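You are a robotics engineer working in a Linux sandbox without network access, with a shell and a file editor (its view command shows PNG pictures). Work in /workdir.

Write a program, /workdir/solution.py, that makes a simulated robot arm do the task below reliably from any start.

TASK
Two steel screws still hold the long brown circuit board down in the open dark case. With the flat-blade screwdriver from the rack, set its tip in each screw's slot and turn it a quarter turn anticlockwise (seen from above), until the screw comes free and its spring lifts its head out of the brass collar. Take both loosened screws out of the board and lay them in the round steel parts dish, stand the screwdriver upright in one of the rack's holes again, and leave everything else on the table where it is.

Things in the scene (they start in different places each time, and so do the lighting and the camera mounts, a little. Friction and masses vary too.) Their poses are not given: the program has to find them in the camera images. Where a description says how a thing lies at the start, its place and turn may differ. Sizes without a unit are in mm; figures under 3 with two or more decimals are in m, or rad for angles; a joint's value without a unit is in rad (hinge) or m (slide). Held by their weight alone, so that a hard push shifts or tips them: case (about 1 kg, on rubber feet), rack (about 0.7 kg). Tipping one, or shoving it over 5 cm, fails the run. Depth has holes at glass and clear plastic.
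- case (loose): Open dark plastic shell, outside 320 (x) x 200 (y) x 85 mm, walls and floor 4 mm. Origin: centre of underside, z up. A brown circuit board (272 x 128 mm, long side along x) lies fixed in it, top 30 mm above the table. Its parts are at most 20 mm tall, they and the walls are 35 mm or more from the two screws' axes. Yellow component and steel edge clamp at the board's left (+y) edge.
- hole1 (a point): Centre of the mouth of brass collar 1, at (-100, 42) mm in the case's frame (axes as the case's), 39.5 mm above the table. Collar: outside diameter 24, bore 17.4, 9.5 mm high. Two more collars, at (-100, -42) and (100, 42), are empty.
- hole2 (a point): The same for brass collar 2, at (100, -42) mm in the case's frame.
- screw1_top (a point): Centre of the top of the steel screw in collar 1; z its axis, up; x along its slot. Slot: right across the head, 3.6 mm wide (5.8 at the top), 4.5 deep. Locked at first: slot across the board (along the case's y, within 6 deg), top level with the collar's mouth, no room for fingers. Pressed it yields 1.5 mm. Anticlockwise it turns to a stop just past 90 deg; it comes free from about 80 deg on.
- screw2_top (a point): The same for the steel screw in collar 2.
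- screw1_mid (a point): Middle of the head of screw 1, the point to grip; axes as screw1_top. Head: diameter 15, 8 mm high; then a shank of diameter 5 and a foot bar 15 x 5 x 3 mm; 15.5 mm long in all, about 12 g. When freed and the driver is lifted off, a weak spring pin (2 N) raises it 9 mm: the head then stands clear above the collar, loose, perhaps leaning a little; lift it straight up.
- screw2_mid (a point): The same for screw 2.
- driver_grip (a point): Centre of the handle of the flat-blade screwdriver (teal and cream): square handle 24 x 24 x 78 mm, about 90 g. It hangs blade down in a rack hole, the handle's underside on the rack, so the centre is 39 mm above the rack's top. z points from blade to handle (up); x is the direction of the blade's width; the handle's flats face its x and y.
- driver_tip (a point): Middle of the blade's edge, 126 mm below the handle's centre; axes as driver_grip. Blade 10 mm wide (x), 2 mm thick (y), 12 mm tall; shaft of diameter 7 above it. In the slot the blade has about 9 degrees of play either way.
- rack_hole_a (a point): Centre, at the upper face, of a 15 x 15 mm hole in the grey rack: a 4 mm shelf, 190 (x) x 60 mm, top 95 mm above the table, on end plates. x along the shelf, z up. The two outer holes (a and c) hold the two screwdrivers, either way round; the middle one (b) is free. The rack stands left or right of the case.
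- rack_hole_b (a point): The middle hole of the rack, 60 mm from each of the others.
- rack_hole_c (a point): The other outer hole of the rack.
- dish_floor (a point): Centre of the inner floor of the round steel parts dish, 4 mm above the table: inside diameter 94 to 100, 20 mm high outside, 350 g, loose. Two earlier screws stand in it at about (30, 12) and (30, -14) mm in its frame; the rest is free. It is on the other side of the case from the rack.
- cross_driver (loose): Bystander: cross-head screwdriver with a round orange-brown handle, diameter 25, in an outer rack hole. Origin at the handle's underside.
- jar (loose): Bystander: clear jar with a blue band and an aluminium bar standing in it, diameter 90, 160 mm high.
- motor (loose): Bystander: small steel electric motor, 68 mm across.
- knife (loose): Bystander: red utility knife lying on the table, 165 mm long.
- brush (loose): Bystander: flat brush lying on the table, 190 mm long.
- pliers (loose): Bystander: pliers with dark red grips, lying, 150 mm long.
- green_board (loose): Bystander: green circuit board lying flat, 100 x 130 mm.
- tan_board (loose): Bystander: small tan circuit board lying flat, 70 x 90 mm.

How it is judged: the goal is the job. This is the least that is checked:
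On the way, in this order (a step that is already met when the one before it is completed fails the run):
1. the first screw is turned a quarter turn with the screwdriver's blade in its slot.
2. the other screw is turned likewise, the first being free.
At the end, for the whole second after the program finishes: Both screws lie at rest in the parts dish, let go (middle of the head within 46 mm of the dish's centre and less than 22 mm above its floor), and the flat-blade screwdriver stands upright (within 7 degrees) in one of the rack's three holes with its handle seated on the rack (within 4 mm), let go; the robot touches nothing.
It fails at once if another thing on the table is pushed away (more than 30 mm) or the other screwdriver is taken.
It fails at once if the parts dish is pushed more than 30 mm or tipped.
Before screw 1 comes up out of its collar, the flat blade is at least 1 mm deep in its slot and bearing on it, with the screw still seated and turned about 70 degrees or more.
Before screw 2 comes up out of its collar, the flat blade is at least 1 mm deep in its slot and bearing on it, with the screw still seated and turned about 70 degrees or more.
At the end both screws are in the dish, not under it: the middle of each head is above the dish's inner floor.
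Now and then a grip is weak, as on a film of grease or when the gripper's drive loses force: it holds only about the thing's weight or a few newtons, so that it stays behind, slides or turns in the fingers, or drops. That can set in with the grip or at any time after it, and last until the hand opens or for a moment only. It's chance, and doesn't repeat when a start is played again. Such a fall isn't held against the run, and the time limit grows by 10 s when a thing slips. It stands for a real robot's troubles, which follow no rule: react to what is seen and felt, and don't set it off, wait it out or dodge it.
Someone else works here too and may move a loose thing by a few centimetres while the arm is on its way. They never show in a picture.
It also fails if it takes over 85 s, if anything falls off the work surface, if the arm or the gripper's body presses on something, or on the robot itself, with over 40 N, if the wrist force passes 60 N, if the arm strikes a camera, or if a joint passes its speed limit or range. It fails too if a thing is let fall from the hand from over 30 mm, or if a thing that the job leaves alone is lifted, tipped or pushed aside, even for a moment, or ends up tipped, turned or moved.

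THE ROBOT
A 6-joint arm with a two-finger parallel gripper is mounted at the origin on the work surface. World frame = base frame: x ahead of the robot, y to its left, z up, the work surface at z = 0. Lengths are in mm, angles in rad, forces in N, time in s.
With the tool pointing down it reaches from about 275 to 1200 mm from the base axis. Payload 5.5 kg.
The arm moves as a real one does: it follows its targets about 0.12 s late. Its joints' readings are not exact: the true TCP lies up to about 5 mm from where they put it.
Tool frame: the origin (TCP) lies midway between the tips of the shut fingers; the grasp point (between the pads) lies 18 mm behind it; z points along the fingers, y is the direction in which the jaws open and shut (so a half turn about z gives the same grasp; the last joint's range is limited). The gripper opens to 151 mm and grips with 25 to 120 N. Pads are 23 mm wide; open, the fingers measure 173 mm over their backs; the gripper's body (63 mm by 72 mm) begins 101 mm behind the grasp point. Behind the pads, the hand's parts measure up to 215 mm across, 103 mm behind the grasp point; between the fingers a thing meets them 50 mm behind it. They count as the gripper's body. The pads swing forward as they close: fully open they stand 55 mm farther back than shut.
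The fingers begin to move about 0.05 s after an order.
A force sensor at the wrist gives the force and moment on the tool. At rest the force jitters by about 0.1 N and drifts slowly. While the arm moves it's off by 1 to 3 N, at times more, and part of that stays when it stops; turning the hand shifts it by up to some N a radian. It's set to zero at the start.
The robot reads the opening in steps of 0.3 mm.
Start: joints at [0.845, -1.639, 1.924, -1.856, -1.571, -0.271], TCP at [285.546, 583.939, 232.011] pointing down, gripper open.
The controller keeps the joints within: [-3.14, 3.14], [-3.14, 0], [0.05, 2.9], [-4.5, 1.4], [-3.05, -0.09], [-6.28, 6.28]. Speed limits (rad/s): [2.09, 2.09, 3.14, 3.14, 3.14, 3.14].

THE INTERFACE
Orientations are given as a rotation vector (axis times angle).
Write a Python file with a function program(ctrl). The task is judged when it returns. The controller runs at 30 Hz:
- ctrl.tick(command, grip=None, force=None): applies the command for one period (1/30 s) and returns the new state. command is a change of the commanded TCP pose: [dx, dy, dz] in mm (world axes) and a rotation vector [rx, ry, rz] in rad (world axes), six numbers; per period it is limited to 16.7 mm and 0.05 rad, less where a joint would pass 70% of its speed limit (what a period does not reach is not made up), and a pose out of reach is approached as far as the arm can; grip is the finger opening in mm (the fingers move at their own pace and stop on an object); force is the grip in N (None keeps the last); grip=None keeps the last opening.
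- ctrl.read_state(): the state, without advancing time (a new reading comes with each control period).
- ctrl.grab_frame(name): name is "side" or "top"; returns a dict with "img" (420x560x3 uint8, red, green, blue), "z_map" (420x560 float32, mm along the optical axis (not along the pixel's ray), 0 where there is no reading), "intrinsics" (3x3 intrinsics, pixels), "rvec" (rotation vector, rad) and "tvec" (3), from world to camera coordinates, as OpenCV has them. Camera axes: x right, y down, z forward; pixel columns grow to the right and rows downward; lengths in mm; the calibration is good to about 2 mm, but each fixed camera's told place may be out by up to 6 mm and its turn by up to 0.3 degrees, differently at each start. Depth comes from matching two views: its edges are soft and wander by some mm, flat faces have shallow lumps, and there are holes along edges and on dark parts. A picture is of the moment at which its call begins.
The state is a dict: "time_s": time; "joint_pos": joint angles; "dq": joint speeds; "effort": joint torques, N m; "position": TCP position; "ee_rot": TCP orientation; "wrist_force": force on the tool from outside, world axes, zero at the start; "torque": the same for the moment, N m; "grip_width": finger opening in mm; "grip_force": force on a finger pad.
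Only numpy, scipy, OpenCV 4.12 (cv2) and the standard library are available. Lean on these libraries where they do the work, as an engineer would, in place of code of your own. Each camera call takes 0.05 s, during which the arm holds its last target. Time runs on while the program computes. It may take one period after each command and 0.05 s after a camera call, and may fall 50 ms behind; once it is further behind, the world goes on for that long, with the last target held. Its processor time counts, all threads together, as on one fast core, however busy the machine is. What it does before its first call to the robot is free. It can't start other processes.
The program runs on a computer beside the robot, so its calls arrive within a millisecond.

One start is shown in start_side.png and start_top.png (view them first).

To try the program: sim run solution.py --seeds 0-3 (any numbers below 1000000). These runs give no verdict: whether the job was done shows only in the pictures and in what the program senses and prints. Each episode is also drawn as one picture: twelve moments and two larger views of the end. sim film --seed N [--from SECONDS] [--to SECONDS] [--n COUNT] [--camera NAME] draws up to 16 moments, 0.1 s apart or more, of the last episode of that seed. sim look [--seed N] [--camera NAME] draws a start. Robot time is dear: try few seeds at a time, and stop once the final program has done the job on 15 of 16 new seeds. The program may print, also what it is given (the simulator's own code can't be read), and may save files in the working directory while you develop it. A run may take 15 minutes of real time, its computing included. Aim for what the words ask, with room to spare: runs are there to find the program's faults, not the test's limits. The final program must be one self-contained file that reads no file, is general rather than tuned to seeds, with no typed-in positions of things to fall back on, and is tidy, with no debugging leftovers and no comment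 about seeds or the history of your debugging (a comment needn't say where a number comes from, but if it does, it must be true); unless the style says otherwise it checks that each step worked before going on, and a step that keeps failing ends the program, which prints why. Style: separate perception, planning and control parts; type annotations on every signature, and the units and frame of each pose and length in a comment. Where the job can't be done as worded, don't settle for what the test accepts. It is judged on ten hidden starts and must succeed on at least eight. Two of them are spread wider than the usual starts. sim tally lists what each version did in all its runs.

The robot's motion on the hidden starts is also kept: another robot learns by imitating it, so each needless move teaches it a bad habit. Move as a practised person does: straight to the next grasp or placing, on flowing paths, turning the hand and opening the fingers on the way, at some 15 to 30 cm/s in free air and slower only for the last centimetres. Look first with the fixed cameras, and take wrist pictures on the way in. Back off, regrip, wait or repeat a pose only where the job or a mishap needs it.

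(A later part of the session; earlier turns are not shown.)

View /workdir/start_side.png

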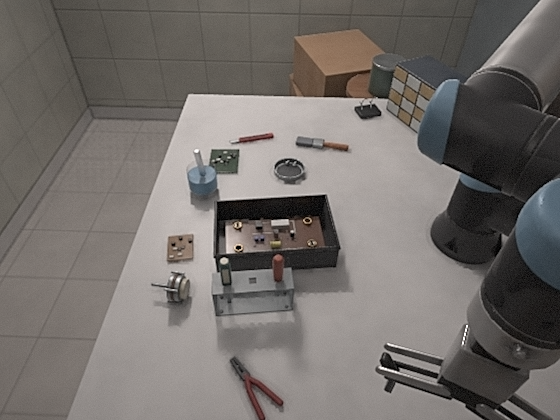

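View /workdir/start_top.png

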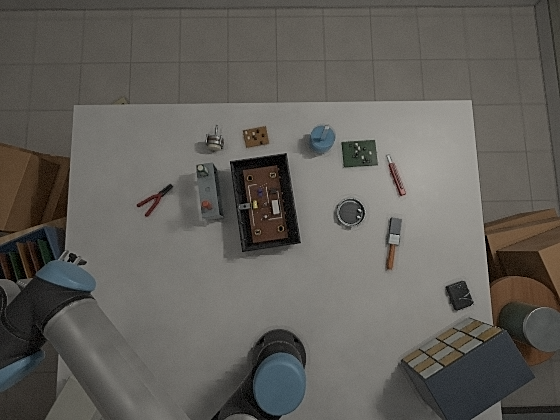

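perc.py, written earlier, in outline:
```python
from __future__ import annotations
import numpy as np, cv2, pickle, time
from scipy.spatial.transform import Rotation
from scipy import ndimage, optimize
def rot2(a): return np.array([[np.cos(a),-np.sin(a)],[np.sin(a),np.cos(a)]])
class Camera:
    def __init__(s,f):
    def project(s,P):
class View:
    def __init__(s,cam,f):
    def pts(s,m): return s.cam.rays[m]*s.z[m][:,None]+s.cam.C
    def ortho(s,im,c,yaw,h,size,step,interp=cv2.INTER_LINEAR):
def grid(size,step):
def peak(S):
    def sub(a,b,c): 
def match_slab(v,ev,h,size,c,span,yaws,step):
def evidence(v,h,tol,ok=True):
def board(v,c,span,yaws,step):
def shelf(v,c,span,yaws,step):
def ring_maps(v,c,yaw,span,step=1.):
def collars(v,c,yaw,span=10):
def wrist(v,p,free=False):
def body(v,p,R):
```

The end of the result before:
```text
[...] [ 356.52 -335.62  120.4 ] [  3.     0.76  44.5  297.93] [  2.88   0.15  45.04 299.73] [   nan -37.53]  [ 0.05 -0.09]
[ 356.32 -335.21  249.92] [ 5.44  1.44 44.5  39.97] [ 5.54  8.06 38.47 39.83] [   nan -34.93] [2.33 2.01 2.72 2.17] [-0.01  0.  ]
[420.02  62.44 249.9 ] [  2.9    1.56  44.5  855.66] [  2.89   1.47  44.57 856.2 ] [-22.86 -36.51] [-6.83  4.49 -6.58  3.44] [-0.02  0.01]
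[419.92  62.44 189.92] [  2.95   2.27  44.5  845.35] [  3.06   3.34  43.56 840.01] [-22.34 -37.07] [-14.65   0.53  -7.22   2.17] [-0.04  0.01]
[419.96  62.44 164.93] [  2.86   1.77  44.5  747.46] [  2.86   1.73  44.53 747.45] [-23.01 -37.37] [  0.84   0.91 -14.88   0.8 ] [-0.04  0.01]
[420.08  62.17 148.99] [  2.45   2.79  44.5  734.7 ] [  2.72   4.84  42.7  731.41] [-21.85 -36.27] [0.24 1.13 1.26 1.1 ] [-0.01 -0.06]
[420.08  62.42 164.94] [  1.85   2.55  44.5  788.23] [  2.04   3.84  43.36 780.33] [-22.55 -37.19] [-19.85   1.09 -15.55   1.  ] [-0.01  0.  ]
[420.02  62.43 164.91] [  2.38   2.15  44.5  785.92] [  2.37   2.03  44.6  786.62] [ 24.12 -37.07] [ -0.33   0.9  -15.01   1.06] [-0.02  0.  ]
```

```bash
cd /workdir; cat > a7.py <<'E'
from perc import *
def samp(v,P,im=None):
    return cv2.remap(v.img if im is None else im,v.cam.project(P).astype(np.float32),None,cv2.INTER_CUBIC)
rows=[];W=[]
for nm in ('e1_48351','e1_50281'):
    S,F=pickle.load(open(f'logs/{nm}.pkl','rb'))
    cam=Camera(F[1][2]);T=[]
    for k in [1]+list(range(2,len(F),2)):
        n,st,f=F[k];v=View(cam,f);p=st['position'];R=Rotation.from_rotvec(st['ee_rot']).as_matrix()
        d=wrist(v,p)[:2];c=p+np.r_[d,0]
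        u=cam.C[:2]-c[:2];a=np.arctan2(u[1],u[0])+np.linspace(-.9,.9,30);zs=np.arange(310,346,.5)
        P=c+np.stack(np.broadcast_arrays(44.5*np.cos(a)[None],44.5*np.sin(a)[None],zs[:,None]),-1)
        im=samp(v,P);W.append(cv2.resize(im[::-1],None,fx=2.5,fy=3))
        g=-ndimage.gaussian_filter1d(np.log(im[...,1].clip(0)+10).mean(1),2,order=1);print(p,peak(g[None])[0][0]*.5+zs.mean(),g.max())
        if k in(12,14,16,20):
            nn=-R[:,0];s,z=grid((60,110),.25);P=c+nn*12+s[...,None]*R[:,1]+(14-z[...,None])*[0,0,1]
            im=samp(v,P);ch=128+400*np.log((im[...,0]+10)/(im[...,1]+10));T+=[im*1.3,np.dstack([ch]*3)]
    rows.append(np.hstack(T))
W=np.hstack(W);A=np.vstack(rows);W=cv2.resize(W,(A.shape[1],220))
cv2.imwrite('pics/a.png',np.vstack([A,W])[...,::-1].clip(0,255).astype(np.uint8))
E
python3 a7.py
cat > a8.py <<'E'
from perc import *
def dish(v,c,span,step):
    gx,gy=grid((140,140),step);r=np.hypot(gx,gy)
    T=np.where(r<44,-1/(r<44).sum(),0)+np.where((r>55)&(r<68),1/((r>55)&(r<68)).sum(),0)
    g=np.log(v.img.max(-1)+10)
    g[v.h>28]=np.nan
    E=v.ortho(g,c,0,12,140+2*np.array(span),step);ok=(E>0).astype(np.float32);E=np.nan_to_num(E)
    cc=lambda a,b:cv2.matchTemplate(a,b.astype(np.float32),cv2.TM_CCORR)
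    i=np.maximum(-T,0);o=np.maximum(T,0);ni=cc(ok,i);no=cc(ok,o)
    S=(cc(E,o)/(no+1e-3)-cc(E,i)/(ni+1e-3))*np.minimum(np.minimum(ni,no)/.6,1)
    p,s=peak(S);return c+p*step,s
T=[]
for i in range(8):
    fr,s=pickle.load(open(f'data/f{i}.pkl','rb'))
    for f in fr[:2]:
        v=View(Camera(f),f);p,s=dish(v,np.array([520,0.]),(280,520),4);print(i,p,s)
        hh=v.ortho(np.nan_to_num(v.h),p,0,12,(140,140),.6)*8+40
        T.append(np.vstack([v.ortho(v.img,p,0,12,(140,140),.6,cv2.INTER_CUBIC)*1.3,np.dstack([hh]*3)]))
cv2.imwrite('pics/b.png',np.vstack([np.hstack(T[::2]),np.hstack(T[1::2])])[...,::-1].clip(0,255).astype(np.uint8))
E
python3 a8.py
```

View /workdir/pics/a.png

View /workdir/pics/b.png

```text
[285.56 583.94 232.  ] 331.5914180651307 0.1967634
[400.74 330.44 240.01] 331.72975988686085 0.25697556
[400.65 330.37 189.97] 331.8583790361881 0.21395466
[400.73 330.41 119.99] 331.83265164494514 0.16562042
[401.12 330.58 120.39] 332.19937847554684 0.17145783
[400.69 330.41 249.91] 331.71969202160835 0.25111923
[411.06 152.92 249.92] 332.075824432075 0.24350306
[410.97 152.9  189.92] 332.17789544165134 0.2598975
[410.97 152.9  164.9 ] 332.5344091951847 0.23782292
[411.67 152.83 145.06] 332.56259466707706 0.2195521
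[411.09 152.92 164.91] 332.3321636021137 0.23079662
[411.02 152.94 164.92] 332.6075038090348 0.21538593
[285.53 583.94 232.02] 329.8437086045742 0.17083505
[ 356.31 -335.26  240.  ] 316.5189705379307 0.20334314
[ 356.29 -335.15  189.98] 330.06868024915457 0.16063125
[ 356.32 -335.25  120.01] 329.7413711100817 0.12807985
[ 356.52 -335.62  120.4 ] 329.9895937461406 0.1574458
[ 356.32 -335.21  249.92] 310.0 -0.0
[420.02  62.44 249.9 ] 329.85654282569885 0.30142835
[419.92  62.44 189.92] 330.72126565873623 0.2893288
[419.96  62.44 164.93] 330.3701641410589 0.2601899
[420.08  62.17 148.99] 331.123476319015 0.27611652
[420.08  62.42 164.94] 330.7917359173298 0.2601965
[420.02  62.43 164.91] 330.9661058411002 0.2442322
0 [709.34  87.56] 1.2289149761199951
0 [486.22 203.54] 0.8852505683898926
1 [733.6   33.79] 1.2811024188995361
1 [ 587.19 -265.97] 1.019721269607544
2 [648.74 137.75] 1.1645234823226929
2 [ 541.53 -209.21] 0.9480104446411133
3 [398.18  87.67] 1.0592095851898193
3 [398.72 -63.56] 0.8481758236885071
4 [424.59  49.45] 1.2033486366271973
4 [457.65 351.39] 0.5888581275939941
5 [747.35 195.29] 1.2457616329193115
5 [ 630.93 -318.65] 1.0293292999267578
6 [657.03 166.4 ] 1.1618895530700684
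6 [661.07  16.53] 0.8615909218788147
7 [458.25 159.45] 0.6296519041061401
7 [ 510.02 -315.45] 1.010885238647461
/workdir/a7.py:17: RuntimeWarning: invalid value encountered in log
  im=samp(v,P);ch=128+400*np.log((im[...,0]+10)/(im[...,1]+10));T+=[im*1.3,np.dstack([ch]*3)]
/workdir/a7.py:20: RuntimeWarning: invalid value encountered in cast
  cv2.imwrite('pics/a.png',np.vstack([A,W])[...,::-1].clip(0,255).astype(np.uint8))
```

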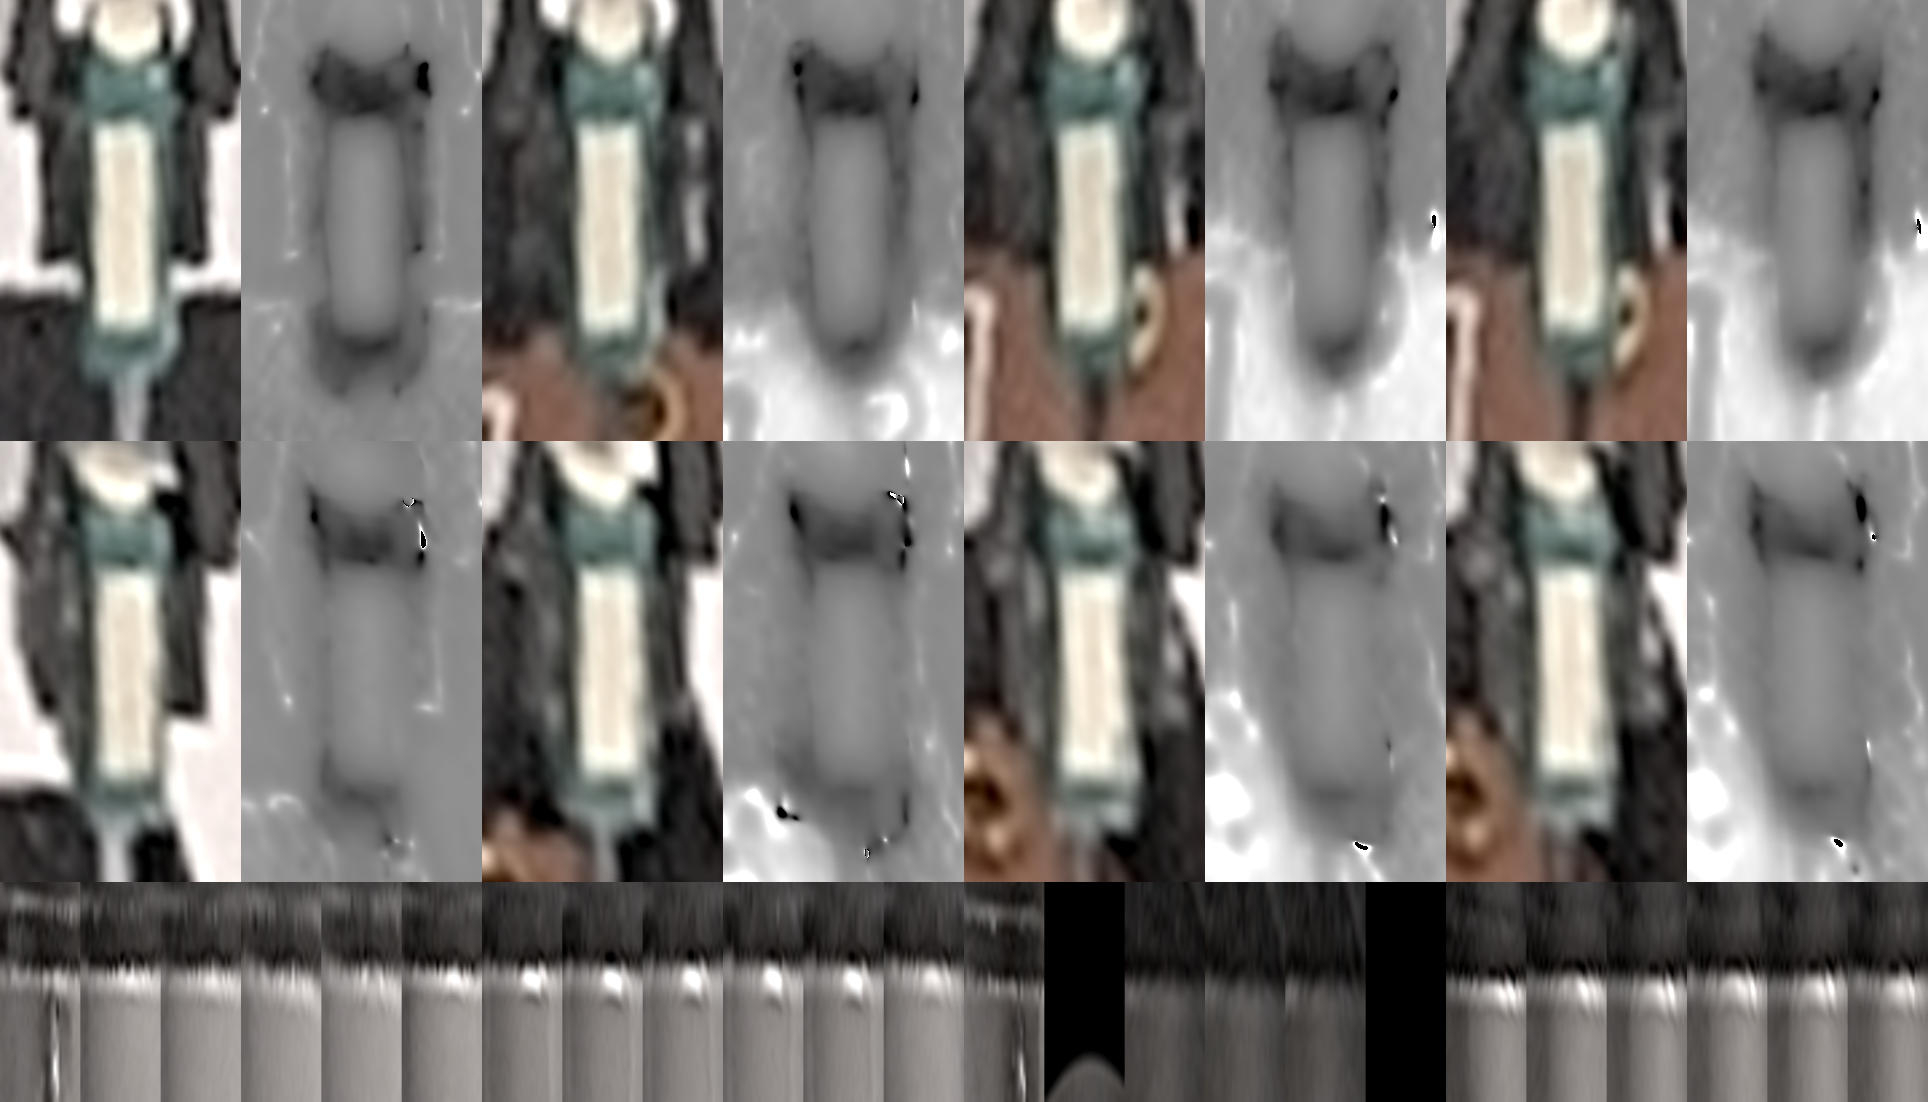

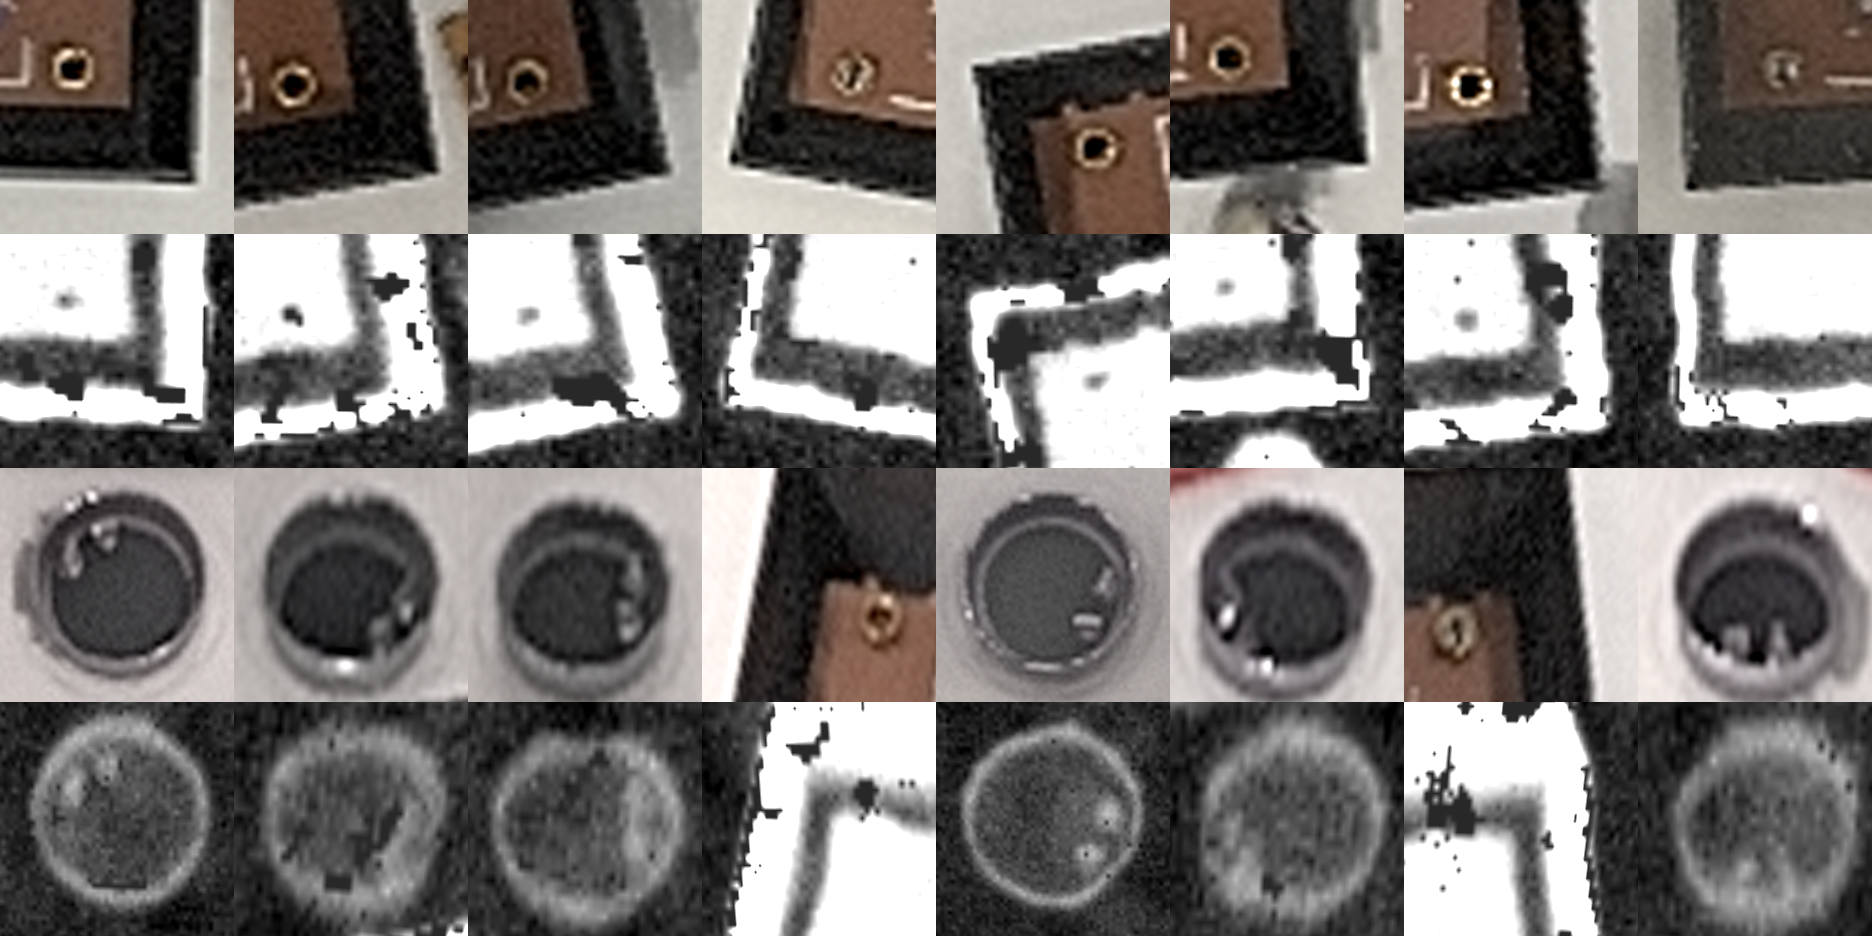

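```bash
cd /workdir; cat > p1_perception.py <<'E'
"""Free two quarter-turn screws with a screwdriver and lay them in the parts dish.

Units: mm, rad, s, N and N m throughout.

Frames (all with z up from the table):
  robot  the base frame as the joint readings give it; the arm is commanded in it.
  seen   the base frame as the levelled side camera gives it; things are located in it.
The two differ by some mm. The difference is measured by looking at the hand itself,
and the last millimetre is found by touch.
"""
from __future__ import annotations

from dataclasses import dataclass
from typing import Any, Callable

import cv2
import numpy as np
from scipy import ndimage
from scipy.spatial.transform import Rotation

Array = np.ndarray

# Sizes in mm. Names ending in _Z are heights above the table.
CASE_SIZE = (320.0, 200.0)
WALL_Z = 85.0
BOARD_SIZE = (272.0, 128.0)
BOARD_Z = 30.0
COLLAR_Z = 39.5
COLLARS = np.array([[-100.0, 42.0], [100.0, -42.0],      # case frame: screws 1 and 2,
                    [-100.0, -42.0], [100.0, 42.0]])     # then the two empty collars
SHELF_SIZE = (190.0, 60.0)
SHELF_Z = 95.0
HOLE_PITCH = 60.0
HANDLE_HALF_WIDTH = 12.0
HANDLE_Z = 134.0              # handle's centre while the driver hangs in the rack
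HANDLE_TOP_Z = 173.0
HANDLE_TO_TIP = 126.0
PANEL_SIZE = (16.0, 52.0)     # cream panel in the middle of each flat of the handle
DISH_FLOOR_Z = 4.0
DISH_RADIUS = 50.0
SCREW_LENGTH = 15.5
SCREW_TOP_Z = 48.5            # top of a freed screw
WRIST_RADIUS = 44.5           # the wrist is a cylinder on the tool's axis
WRIST_BAND = 331.0            # TCP to the upper edge of the wrist's bright band


class Failure(Exception):
    """A step that kept failing; it ends the program."""


def turn2(angle: float) -> Array:
    """2 x 2 matrix of a turn by `angle` (rad) about z."""
    c, s = np.cos(angle), np.sin(angle)
    return np.array([[c, -s], [s, c]])


def heading(angle: float) -> Array:
    """Level unit vector (3) at `angle` (rad) from x."""
    return np.array([np.cos(angle), np.sin(angle), 0.0])


def norm(vector: Array) -> float:
    return float(np.linalg.norm(vector))


@dataclass
class Place:
    """Pose of a thing on the table: xy (mm, seen frame) and yaw (rad)."""
    xy: Array
    yaw: float

    def point(self, local: Array) -> Array:
        """Own-frame xy (mm) to seen-frame xy (mm)."""
        return self.xy + np.asarray(local) @ turn2(self.yaw).T

    def outside(self, xy: Array, size: tuple[float, float]) -> Array:
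        """How far (mm) seen-frame points lie outside a centred rectangle of `size` (mm)."""
        local = np.abs((xy - self.xy) @ turn2(self.yaw)) - np.array(size) / 2
        return np.linalg.norm(np.maximum(local, 0), axis=-1) + np.minimum(local.max(-1), 0)


# ======================================================================================
# Perception
# ======================================================================================

class Camera:
    """A fixed camera whose told pose is corrected so that the table comes out at z = 0."""

    def __init__(self, frame: dict[str, Any]) -> None:
        self.matrix = np.array(frame["intrinsics"], float)
        rotation = Rotation.from_rotvec(np.ravel(frame["rvec"])).as_matrix()
        self.centre = -rotation.T @ np.ravel(frame["tvec"])      # mm, seen frame
        depth = frame["z_map"]
        row, col = np.indices(depth.shape)
        rays = np.dstack([col, row, np.ones_like(col)]) @ np.linalg.inv(self.matrix).T

        points = (rays[::3, ::3] * depth[::3, ::3, None]).reshape(-1, 3) @ rotation
        table = points[np.abs(points[:, 2] + self.centre[2]) < 20]
        design = np.c_[table[:, :2], np.ones(len(table))]
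        keep = np.ones(len(table), bool)
        for _ in range(5):
            plane = np.linalg.lstsq(design[keep], table[keep, 2], rcond=None)[0]
            residual = table[:, 2] - design @ plane
            keep = np.abs(residual) < 2.5 * residual[keep].std()
        level = Rotation.from_rotvec([-plane[1], plane[0], 0.0]).as_matrix()
        self.rotation = rotation @ level.T                       # seen frame to camera
        self.centre[2] = -plane[2]
        self.rays = (rays @ self.rotation).astype(np.float32)    # per mm of depth

    def project(self, points: Array) -> Array:
        """Pixels (column, row) of seen-frame points (mm)."""
        image = (points - self.centre) @ (self.matrix @ self.rotation).T
        return image[..., :2] / image[..., 2:]

    def slide(self, point: Array, z: float) -> Array:
        """The point at height `z` on the line of sight through `point` (mm, seen frame)."""
        ray = point - self.centre
        return self.centre + ray * (z - self.centre[2]) / ray[2]


class View:
    """One picture: colour, and each pixel's height (mm; NaN where there is no depth)."""

    def __init__(self, camera: Camera, frame: dict[str, Any]) -> None:
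        self.camera = camera
        self.colour = frame["img"].astype(np.float32)
        self.depth = np.where(frame["z_map"] > 0, frame["z_map"], np.nan).astype(np.float32)
        self.height = self.depth * camera.rays[..., 2] + np.float32(camera.centre[2])

    def points(self, mask: Array) -> Array:
        """Seen-frame points (mm) of the masked pixels."""
        return self.camera.rays[mask] * self.depth[mask][:, None] + self.camera.centre

    def sample(self, image: Array, points: Array) -> Array:
        """Values of `image` where a 2-D array of seen-frame points (mm) appears."""
        pixels = self.camera.project(points).astype(np.float32)
        return cv2.remap(image, pixels, None, cv2.INTER_LINEAR)

    def rectify(self, image: Array, centre: Array, right: Array, down: Array,
                size: Array, step: float) -> Array:
        """`image` resampled at `step` mm on a rectangle of `size` mm in the seen frame."""
        count = cells(size, step)
        corner = centre - step / 2 * ((count[0] - 1) * right + (count[1] - 1) * down)
        plane = np.column_stack([right * step, down * step, corner - self.camera.centre])
        warp = self.camera.matrix @ self.camera.rotation @ plane
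        return cv2.warpPerspective(image, warp, count,
                                   flags=cv2.INTER_LINEAR | cv2.WARP_INVERSE_MAP)

    def plan_view(self, image: Array, place: Place, z: float, size: Array, step: float) -> Array:
        """`image` rectified on the level plane at height `z` (mm), in `place`'s axes."""
        return self.rectify(image, np.r_[place.xy, z], heading(place.yaw),
                            heading(place.yaw + np.pi / 2), size, step)


def cells(size: Array, step: float) -> tuple[int, int]:
    """Columns and rows of a grid of `step` mm that covers `size` mm."""
    return int(size[0] / step) + 1, int(size[1] / step) + 1


def grid(size: Array, step: float) -> tuple[Array, Array]:
    """x and y (mm) of that grid's cells, measured from its centre."""
    x, y = ((np.arange(n) - (n - 1) / 2) * step for n in cells(size, step))
    return tuple(np.meshgrid(x, y))


def correlate(image: Array, template: Array) -> Array:
    return cv2.matchTemplate(image.astype(np.float32), template.astype(np.float32), cv2.TM_CCORR)


def peak(score: Array) -> tuple[Array, float]:
    """Sub-cell place of the maximum (cells from the centre, last axis first) and its value."""
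    index = np.unravel_index(np.argmax(score), score.shape)
    offset = np.array(index) - (np.array(score.shape) - 1) / 2
    for axis, i in enumerate(index):
        if 0 < i < score.shape[axis] - 1:
            a, b, c = score[index[:axis] + (slice(i - 1, i + 2),) + index[axis + 1:]]
            offset[axis] += 0.5 * (a - c) / min(a - 2 * b + c, -1e-9)
    return offset[::-1], float(score[index])


def brightness(colour: Array) -> Array:
    """Logarithm of the green channel, in which a contrast does not depend on the lighting."""
    return np.log(colour[..., 1] + 10.0)


def match_slab(view: View, evidence: Array, z: float, size: tuple[float, float],
               near: Place, reach: Array, swing: float) -> tuple[Place, float]:
    """Fit a level rectangle (`size` mm, height `z` mm) within `reach` mm and `swing` rad of `near`.

    `evidence` is +1 on the slab, -1 where the camera sees past it and 0 where it is hidden.
    The score is the share of the slab and its surroundings that agrees.
    """
    extent = np.array(size) + 32.0
    stages = ((8.0, np.array(reach), np.linspace(-swing, swing, 2 * int(swing / 0.12) + 3)),
              (2.0, np.array([16.0, 16.0]), np.linspace(-0.105, 0.105, 7)))
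    for step, span, turns in stages:
        x, y = grid(extent, step)
        template = np.clip(np.minimum(size[0] / 2 - abs(x), size[1] / 2 - abs(y)) / step, -1, 1)
        scores = np.array([
            correlate(view.plan_view(evidence, Place(near.xy, near.yaw + turn), z,
                                     extent + 2 * span, step), template) for turn in turns])
        offset, score = peak(scores / template.size)
        yaw = near.yaw + offset[2] * (turns[1] - turns[0])
        best_turn = turns[np.argmax(scores.max((1, 2)))]
        near = Place(Place(near.xy, near.yaw + best_turn).point(offset[:2] * step), yaw)
    return near, score


def find_rack(view: View, near: Place, reach: Array, swing: float) -> tuple[Place, float]:
    """Pose of the rack from the height of its shelf; arguments as for match_slab."""
    above = view.height - SHELF_Z
    evidence = (np.abs(above) < 7).astype(np.float32) - (above < -7)
    return match_slab(view, evidence, SHELF_Z, SHELF_SIZE, near, reach, swing)


def find_board(view: View, near: Place, reach: Array, swing: float) -> tuple[Place, float]:
    """Rough pose of the case from its brown board; arguments as for match_slab."""
    brown = view.colour[..., 0] > 1.18 * view.colour[..., 1]
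    evidence = (brown & (np.abs(view.height - 33) < 11)).astype(np.float32) - (view.height < 22)
    return match_slab(view, evidence, BOARD_Z, BOARD_SIZE, near, reach, swing)


def fit_collars(view: View, rough: Place, collars: Array) -> Place | None:
    """Exact pose of the case from the brass rings at `collars` (mm, case frame) that show."""
    size, span = np.array([36.0, 36.0]), 10.0
    radius = np.hypot(*grid(size, 1.0))
    ring, outer, inner = (np.exp(-0.5 * ((radius - r) / 1.6) ** 2) for r in (10.4, 15.0, 6.5))
    around = outer + 0.7 * inner
    template = ring / ring.sum() - around / around.sum()
    responses = []
    for collar in collars:
        place = Place(rough.point(collar), rough.yaw)
        if np.mean(view.plan_view(view.height, place, COLLAR_Z, size - 10, 2.0) > 60) < 0.15:
            patch = brightness(view.plan_view(view.colour, place, COLLAR_Z, size + 2 * span, 1.0))
            patch = np.clip(patch - np.median(patch), -0.5, 0.5)
            responses.append((collar, correlate(patch, template)))
    if not responses:
        return None
    step = np.radians(0.5)
    turns = step * np.arange(-6, 7) if len(responses) > 1 else np.zeros(1)
    scores = np.array([np.mean([ndimage.shift(response, (collar - turn2(turn) @ collar)[::-1], order=1)
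                                for collar, response in responses], 0) for turn in turns])
    offset, score = peak(scores)
    return Place(rough.point(offset[:2]), rough.yaw + offset[2] * step) if score > 0.08 else None


def find_dish(view: View, near: Array, reach: Array, case: Place, rack: Place) -> tuple[Array, float]:
    """Centre (mm, seen frame) and score of a dark disc with a raised rim within `reach` of `near`."""
    step, size = 4.0, np.array([136.0, 136.0])
    radius = np.hypot(*grid(size, step))
    floor, rim, table = radius < 42, abs(radius - DISH_RADIUS) < 4, abs(radius - 63) < 5
    area = (Place(near, 0.0), 14.0, size + 2 * np.array(reach), step)
    light = np.log(view.plan_view(view.colour, *area).max(-1) + 10)
    height = view.plan_view(view.height, *area)
    shown = (height < 28) & (height > -12) & (height != 0)

    def mean(image: Array, zone: Array) -> Array:
        return correlate(np.where(shown, image, 0), zone) / (correlate(shown, zone) + 1)

    dark = mean(light, table) - mean(light, floor)
    raised = (mean(height, rim) - np.maximum(mean(height, table), mean(height, floor) - 3)) / 10
    share = np.minimum(correlate(shown, rim) / rim.sum() / 0.7, 1)
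    xy = near + np.dstack(grid(2 * np.array(reach), step))
    free = (case.outside(xy, CASE_SIZE) > 35) & (rack.outside(xy, SHELF_SIZE) > 35)
    offset, score = peak(np.sqrt(np.maximum(dark, 0) * np.maximum(raised, 0)) * share * free)
    return near + offset * step, score


def find_dish_yaw(view: View, centre: Array) -> float:
    """Yaw (rad) of the dish at `centre` (mm, seen frame), from the two screws that stand in it."""
    yaws = np.linspace(-np.pi, np.pi, 72, endpoint=False)
    spots = np.array([[30.0, 12.0], [30.0, -14.0]])[:, None] + np.dstack(grid((8, 8), 2.0)).reshape(-1, 2)
    xy = np.array([Place(centre, yaw).point(spots.reshape(-1, 2)) for yaw in yaws])
    points = np.dstack([xy, np.full(xy.shape[:2], 15.0)])
    light = brightness(view.sample(view.colour, points)).mean(1)
    height = np.nan_to_num(view.sample(view.height, points), nan=DISH_FLOOR_Z).mean(1)
    return float(yaws[np.argmax(light + height / 15)])


def find_flat_hole(view: View, rack: Place) -> float:
    """x (mm, rack frame) of the outer hole that holds the teal handle, not the orange one."""
    def redness(x: float) -> float:
        top = view.plan_view(view.colour, Place(rack.point([x, 0.0]), 0.0), HANDLE_TOP_Z - 3, (14, 14), 2.0)
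        return float(top[..., 0].sum() / top[..., 1].sum())

    return min((-HOLE_PITCH, HOLE_PITCH), key=redness)


def find_handle(view: View, near: Array, yaw: float) -> Array | None:
    """Centre of the upright handle (mm, seen frame), from the panel that faces the camera.

    `near` is the expected centre and its height is taken as known; `yaw` (rad) is a flat's.
    """
    sight = view.camera.centre - near
    normal = max((heading(yaw + k * np.pi / 2) for k in range(4)), key=lambda n: n @ sight)
    right, down = np.cross([0, 0, 1.0], normal), np.array([0, 0, -1.0])
    step, size = 0.5, np.array(PANEL_SIZE) + [7.0, 12.0]
    x, y = grid(size, step)
    template = np.clip(np.minimum(PANEL_SIZE[0] / 2 - abs(x), PANEL_SIZE[1] / 2 - abs(y)) / 2, -1, 1)
    face = near + HANDLE_HALF_WIDTH * normal
    patch = view.rectify(view.colour, face, right, down, size + [20.0, 24.0], step)[..., 0]
    offset, score = peak(cv2.matchTemplate(patch, template.astype(np.float32), cv2.TM_CCOEFF_NORMED))
    if score < 0.65:
        return None
    panel = face + step * (offset[0] * right + offset[1] * down)
    return view.camera.slide(panel, near[2]) - HANDLE_HALF_WIDTH * normal


def find_tcp(view: View, near: Array) -> Array | None:
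    """TCP (mm, seen frame) of the hand pointing down at about `near`, from the wrist above it."""
    points = view.points(np.abs(view.height - near[2] - 327) < 27)[:, :2]
    points = points[np.linalg.norm(points - near[:2], axis=1) < WRIST_RADIUS + 17]
    if len(points) < 250:
        return None
    sight = view.camera.centre[:2] - near[:2]
    axis = near[:2].copy()
    for scale in (6.0, 6.0, 4.0, 2.0, 2.0, 2.0):
        radius = np.linalg.norm(points - axis, axis=1)
        normals, error = (points - axis) / radius[:, None], radius - WRIST_RADIUS
        weight = np.sqrt((normals @ sight > 0.5 * norm(sight)) / (1 + (error / scale) ** 2))
        axis += np.linalg.lstsq(normals * weight[:, None], error * weight, rcond=None)[0]

    around, up = grid((80.0, 24.0), 0.5)
    angle = np.arctan2(sight[1], sight[0]) + around / WRIST_RADIUS
    surface = np.dstack([axis[0] + WRIST_RADIUS * np.cos(angle), axis[1] + WRIST_RADIUS * np.sin(angle),
                         near[2] + WRIST_BAND + up])
    colour = view.sample(view.colour, surface)
    if not colour[-1].any(-1).all():
        return None
    offset, _ = peak(-ndimage.gaussian_filter1d(brightness(colour).mean(1), 2, order=1))
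    return np.r_[axis, near[2] + 0.5 * offset[0]]


def find_tall_things(view: View) -> Array:
    """xy (mm, seen frame) of what stands higher than the case: the handles and the jar."""
    red, blue = view.colour[..., 0], view.colour[..., 2]
    jar = (blue > 1.35 * red + 5) & (view.height > 30)
    mask = ((view.height > 115) | jar) & (view.height < 200)
    mask = ndimage.binary_opening(mask, np.ones((2, 2)))
    return np.unique(np.round(view.points(mask)[:, :2] / 8), axis=0) * 8


E
cat > a9.py <<'E'
from p1_perception import *
import pickle,time,glob
np.set_printoptions(precision=2,suppress=True,linewidth=200)
for i in range(8):
    fr,s=pickle.load(open(f'data/f{i}.pkl','rb'))
    for f in fr[:2]:
        t=time.time();v=View(Camera(f),f);t1=time.time()
        W=Place(np.array([550.,0]),0.)
        b,sb=find_board(v,W,(304,400),.7);c=fit_collars(v,b,COLLARS)
        r,sr=find_rack(v,W,(304,560),.7);d,sd=find_dish(v,W.xy,(300,560),c,r)
        hx=find_flat_hole(v,r);h=r.point([hx,0]);H=find_handle(v,np.r_[h,134],r.yaw)
        print(i,c.xy,'%.2f'%np.degrees(c.yaw),r.xy,'%.1f'%np.degrees(r.yaw),d,'%.2f %.0f'%(sd,np.degrees(find_dish_yaw(v,d))),hx,None if H is None else H[:2]-h,find_tcp(v,s['position']),'%.3f %.3f'%(t1-t,time.time()-t1))
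for nm in ('e1_48351','e1_50281'):
    S,F=pickle.load(open(f'logs/{nm}.pkl','rb'))
    cam=Camera(F[1][2]);T=[];v=View(cam,F[1][2]);b,sb=find_board(v,W,(304,400),.7);c=fit_collars(v,b,COLLARS);r,sr=find_rack(v,W,(304,560),.7)
    print(c,r)
    for k in range(2,len(F),2):
        n,st,f=F[k];t=time.time();v=View(cam,f);p=st['position'];R=Rotation.from_rotvec(st['ee_rot']).as_matrix()
        T=find_tcp(v,p);H=find_handle(v,p+[0,0,14],np.arctan2(R[1,0],R[0,0]));t1=time.time()
        b,sb=find_board(v,c,(64,64),.2);c2=fit_collars(v,b,COLLARS);t2=time.time();r2,sr=find_rack(v,r,(64,64),.2)
        print(p,None if T is None else T-p,None if H is None else H-p,'%.2f'%sb,c2.xy-c.xy,'%.2f'%np.degrees(c2.yaw-c.yaw),'%.2f'%sr,r2.xy-r.xy,'%.1f'%np.degrees(r2.yaw-r.yaw),'%.3f %.3f'%(t1-t,t2-t1))
E
OMP_NUM_THREADS=1 python3 a9.py
```

```text
0 [579.81  11.36] 1.95 [ 596.21 -215.79] 11.0 [ 803.37 -203.28] 1.54 5 -60.0 [-0.62  0.18] None 0.033 0.074
0 [580.88  16.28] 1.90 [ 595.68 -210.62] 10.0 [ 803.81 -214.1 ] 1.39 40 -60.0 [ 0.26 -1.07] [286.59 591.6  232.38] 0.019 0.069
1 [587.07 -11.29] -9.45 [512.48 399.72] 3.1 [ 787.93 -213.47] 1.49 5 60.0 None None 0.022 0.065
1 [585.63  -7.53] -9.42 [510.1  402.15] 3.2 [ 784.36 -224.16] 1.18 -180 60.0 [ 1.62 -0.25] [286.23 588.53 231.98] 0.015 0.067
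2 [502.62  93.07] -11.44 [461.69 324.  ] -6.8 [ 817.25 -154.65] 1.25 5 -60.0 [1.55 1.48] None 0.018 0.065
2 [500.5   91.14] -10.96 [461.99 320.31] -7.0 [ 819.63 -172.75] 2.02 165 -60.0 [-2.8   0.33] [286.04 583.73 232.52] 0.015 0.068
3 [525.02  38.57] 10.21 [ 415.52 -336.64] -0.8 [ 777.08 -176.19] 1.49 -5 -60.0 [-2.39 -0.8 ] None 0.022 0.065
3 [527.73  38.55] 10.30 [ 418.87 -335.88] -2.5 [ 778.16 -189.86] 1.67 165 -60.0 [-1.91 -0.62] [285.77 584.48 230.64] 0.016 0.066
4 [555.74  90.86] -9.72 [ 493.94 -279.53] -2.1 [ 808.37 -174.12] 1.54 10 60.0 [ 0.41 -2.2 ] None 0.018 0.065
4 [557.76  88.61] -9.57 [ 498.01 -282.21] -3.8 [ 813.64 -190.2 ] 1.35 175 60.0 None [285.08 582.83 232.28] 0.013 0.067
5 [604.03 123.92] -5.19 [507.68 320.98] 7.5 [ 776.21 -217.57] 1.20 0 -60.0 None None 0.016 0.065
5 [603.21 125.31] -4.69 [504.34 320.93] 6.8 [ 776.17 -230.58] 1.85 170 -60.0 [-1.11 -2.22] [283.93 583.72 231.01] 0.015 0.067
6 [517.38 113.28] -6.03 [ 436.75 -191.59] 0.8 [ 747.43 -233.46] 1.55 -50 -60.0 [2.37 0.08] None 0.023 0.066
6 [524.05 118.14] -6.07 [ 444.13 -184.62] 3.8 [ 754.   -241.76] 1.36 35 -60.0 [2.87 2.18] [284.81 587.6  230.78] 0.017 0.067
7 [571.83  81.44] -2.75 [474.96 286.59] 6.9 [ 739.64 -167.61] 1.68 0 60.0 [1.69 0.94] None 0.015 0.065
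7 [570.41  86.89] -2.78 [475.3  291.47] 6.4 [ 737.6  -179.44] 1.46 175 60.0 [-1.06 -0.66] [282.02 592.38 231.66] 0.020 0.072
Place(xy=array([500.7 ,  91.23]), yaw=np.float64(-0.19143699213914583)) Place(xy=array([462.21, 320.79]), yaw=np.float64(-0.12686687874297303))
[400.74 330.44 240.01] [1.74 0.22 0.75] None 0.56 [ 0.03 -0.01] -0.03 0.72 [-0.27  0.21] -0.5 0.005 0.012
[400.65 330.37 189.97] [2.01 0.1  0.88] None 0.54 [0.04 0.1 ] -0.09 0.69 [-2.33  0.12] -0.7 0.005 0.014
[400.73 330.41 119.99] [ 2.4  -0.42  0.83] [-2.12 -3.56 14.  ] 0.52 [0.03 0.2 ] -0.03 0.61 [-2.8  -0.16] 0.6 0.005 0.013
[401.12 330.58 120.39] [ 2.06 -0.08  1.18] None 0.54 [0.1  0.14] 0.05 0.65 [-0.85  0.41] 0.5 0.005 0.013
[400.69 330.41 249.91] [2.28 0.2  0.79] None 0.55 [-0.09  0.04] -0.16 0.72 [-1.05 -0.21] -0.6 0.005 0.013
[411.06 152.92 249.92] [3.37 0.17 1.16] [ 2.33  1.64 14.  ] 0.65 [-0.1   0.06] -0.12 0.73 [-0.87 -0.28] -0.4 0.005 0.012
[410.97 152.9  189.92] [ 3.92 -0.27  1.2 ] [ 2.33  1.63 14.  ] 0.62 [-0.1   0.11] -0.12 0.72 [-0.83 -0.32] -0.4 0.005 0.013
[410.97 152.9  164.9 ] [3.56 0.18 1.55] [ 2.36  1.78 14.  ] 0.60 [-0.16  0.27] -0.17 0.73 [-0.8   0.08] 0.1 0.005 0.013
[411.67 152.83 145.06] [3.59 0.21 1.58] [ 2.39  1.42 14.  ] 0.58 [-0.31 -0.06] 0.02 0.74 [-1.66  0.46] -0.0 0.005 0.013
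[411.09 152.92 164.91] [ 4.   -0.08  1.37] [ 2.45  1.75 14.  ] 0.60 [-0.17 -0.  ] 0.01 0.73 [-1.95  0.24] 0.9 0.005 0.012
[411.02 152.94 164.92] [3.62 0.11 1.67] None 0.59 [-0.24  0.16] -0.15 0.73 [-2.5   0.24] 0.1 0.005 0.012
Place(xy=array([527.88,  38.43]), yaw=np.float64(0.18119756648050242)) Place(xy=array([ 418.83, -336.08]), yaw=np.float64(-0.039412876411030674))
[ 356.31 -335.26  240.  ] None None 0.62 [0.29 0.16] -0.09 0.57 [0.33 0.38] 0.8 0.004 0.013
[ 356.29 -335.15  189.98] [ 3.72  1.17 -0.59] None 0.61 [0.21 0.24] -0.08 0.59 [ 0.74 -0.36] -0.9 0.005 0.013
[ 356.32 -335.25  120.01] [ 4.16  0.   -0.95] None 0.62 [0.06 0.21] -0.11 0.58 [ 2.25 -0.95] -1.6 0.005 0.013
[ 356.52 -335.62  120.4 ] [ 3.1   0.38 -0.78] None 0.62 [0.04 0.21] -0.14 0.59 [-0.13 -0.1 ] -2.9 0.005 0.013
[ 356.32 -335.21  249.92] None None 0.62 [0.33 0.12] -0.05 0.61 [0.52 0.73] 0.4 0.004 0.012
[420.02  62.44 249.9 ] [ 2.99  1.33 -1.09] [ 1.78  4.12 14.  ] 0.62 [-0.1   0.04] -0.04 0.28 [-7.15  1.89] -2.4 0.005 0.013
[419.92  62.44 189.92] [ 3.08  1.99 -0.23] [ 1.25  4.3  14.  ] 0.60 [-0.05 -0.02] -0.11 0.28 [-0.14 -6.7 ] 6.9 0.005 0.013
[419.96  62.44 164.93] [ 2.97  1.48 -0.61] [ 1.14  4.1  14.  ] 0.59 [-0.23 -0.01] -0.02 0.26 [-4.67  0.75] 0.7 0.005 0.012
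[420.08  62.17 148.99] [2.57 2.5  0.12] [ 1.17  4.15 14.  ] 0.57 [-0.06  0.05] -0.11 0.31 [-6.79 -3.31] 3.6 0.004 0.012
[420.08  62.42 164.94] [ 1.96  2.26 -0.2 ] [ 1.19  4.3  14.  ] 0.59 [-0.21 -0.02] -0.00 0.26 [-6.82  3.34] -5.0 0.005 0.013
[420.02  62.43 164.91] [ 2.52  1.87 -0.03] None 0.60 [-0.08 -0.06] -0.05 0.37 [ -1.37 -10.33] 10.7 0.005 0.013
```

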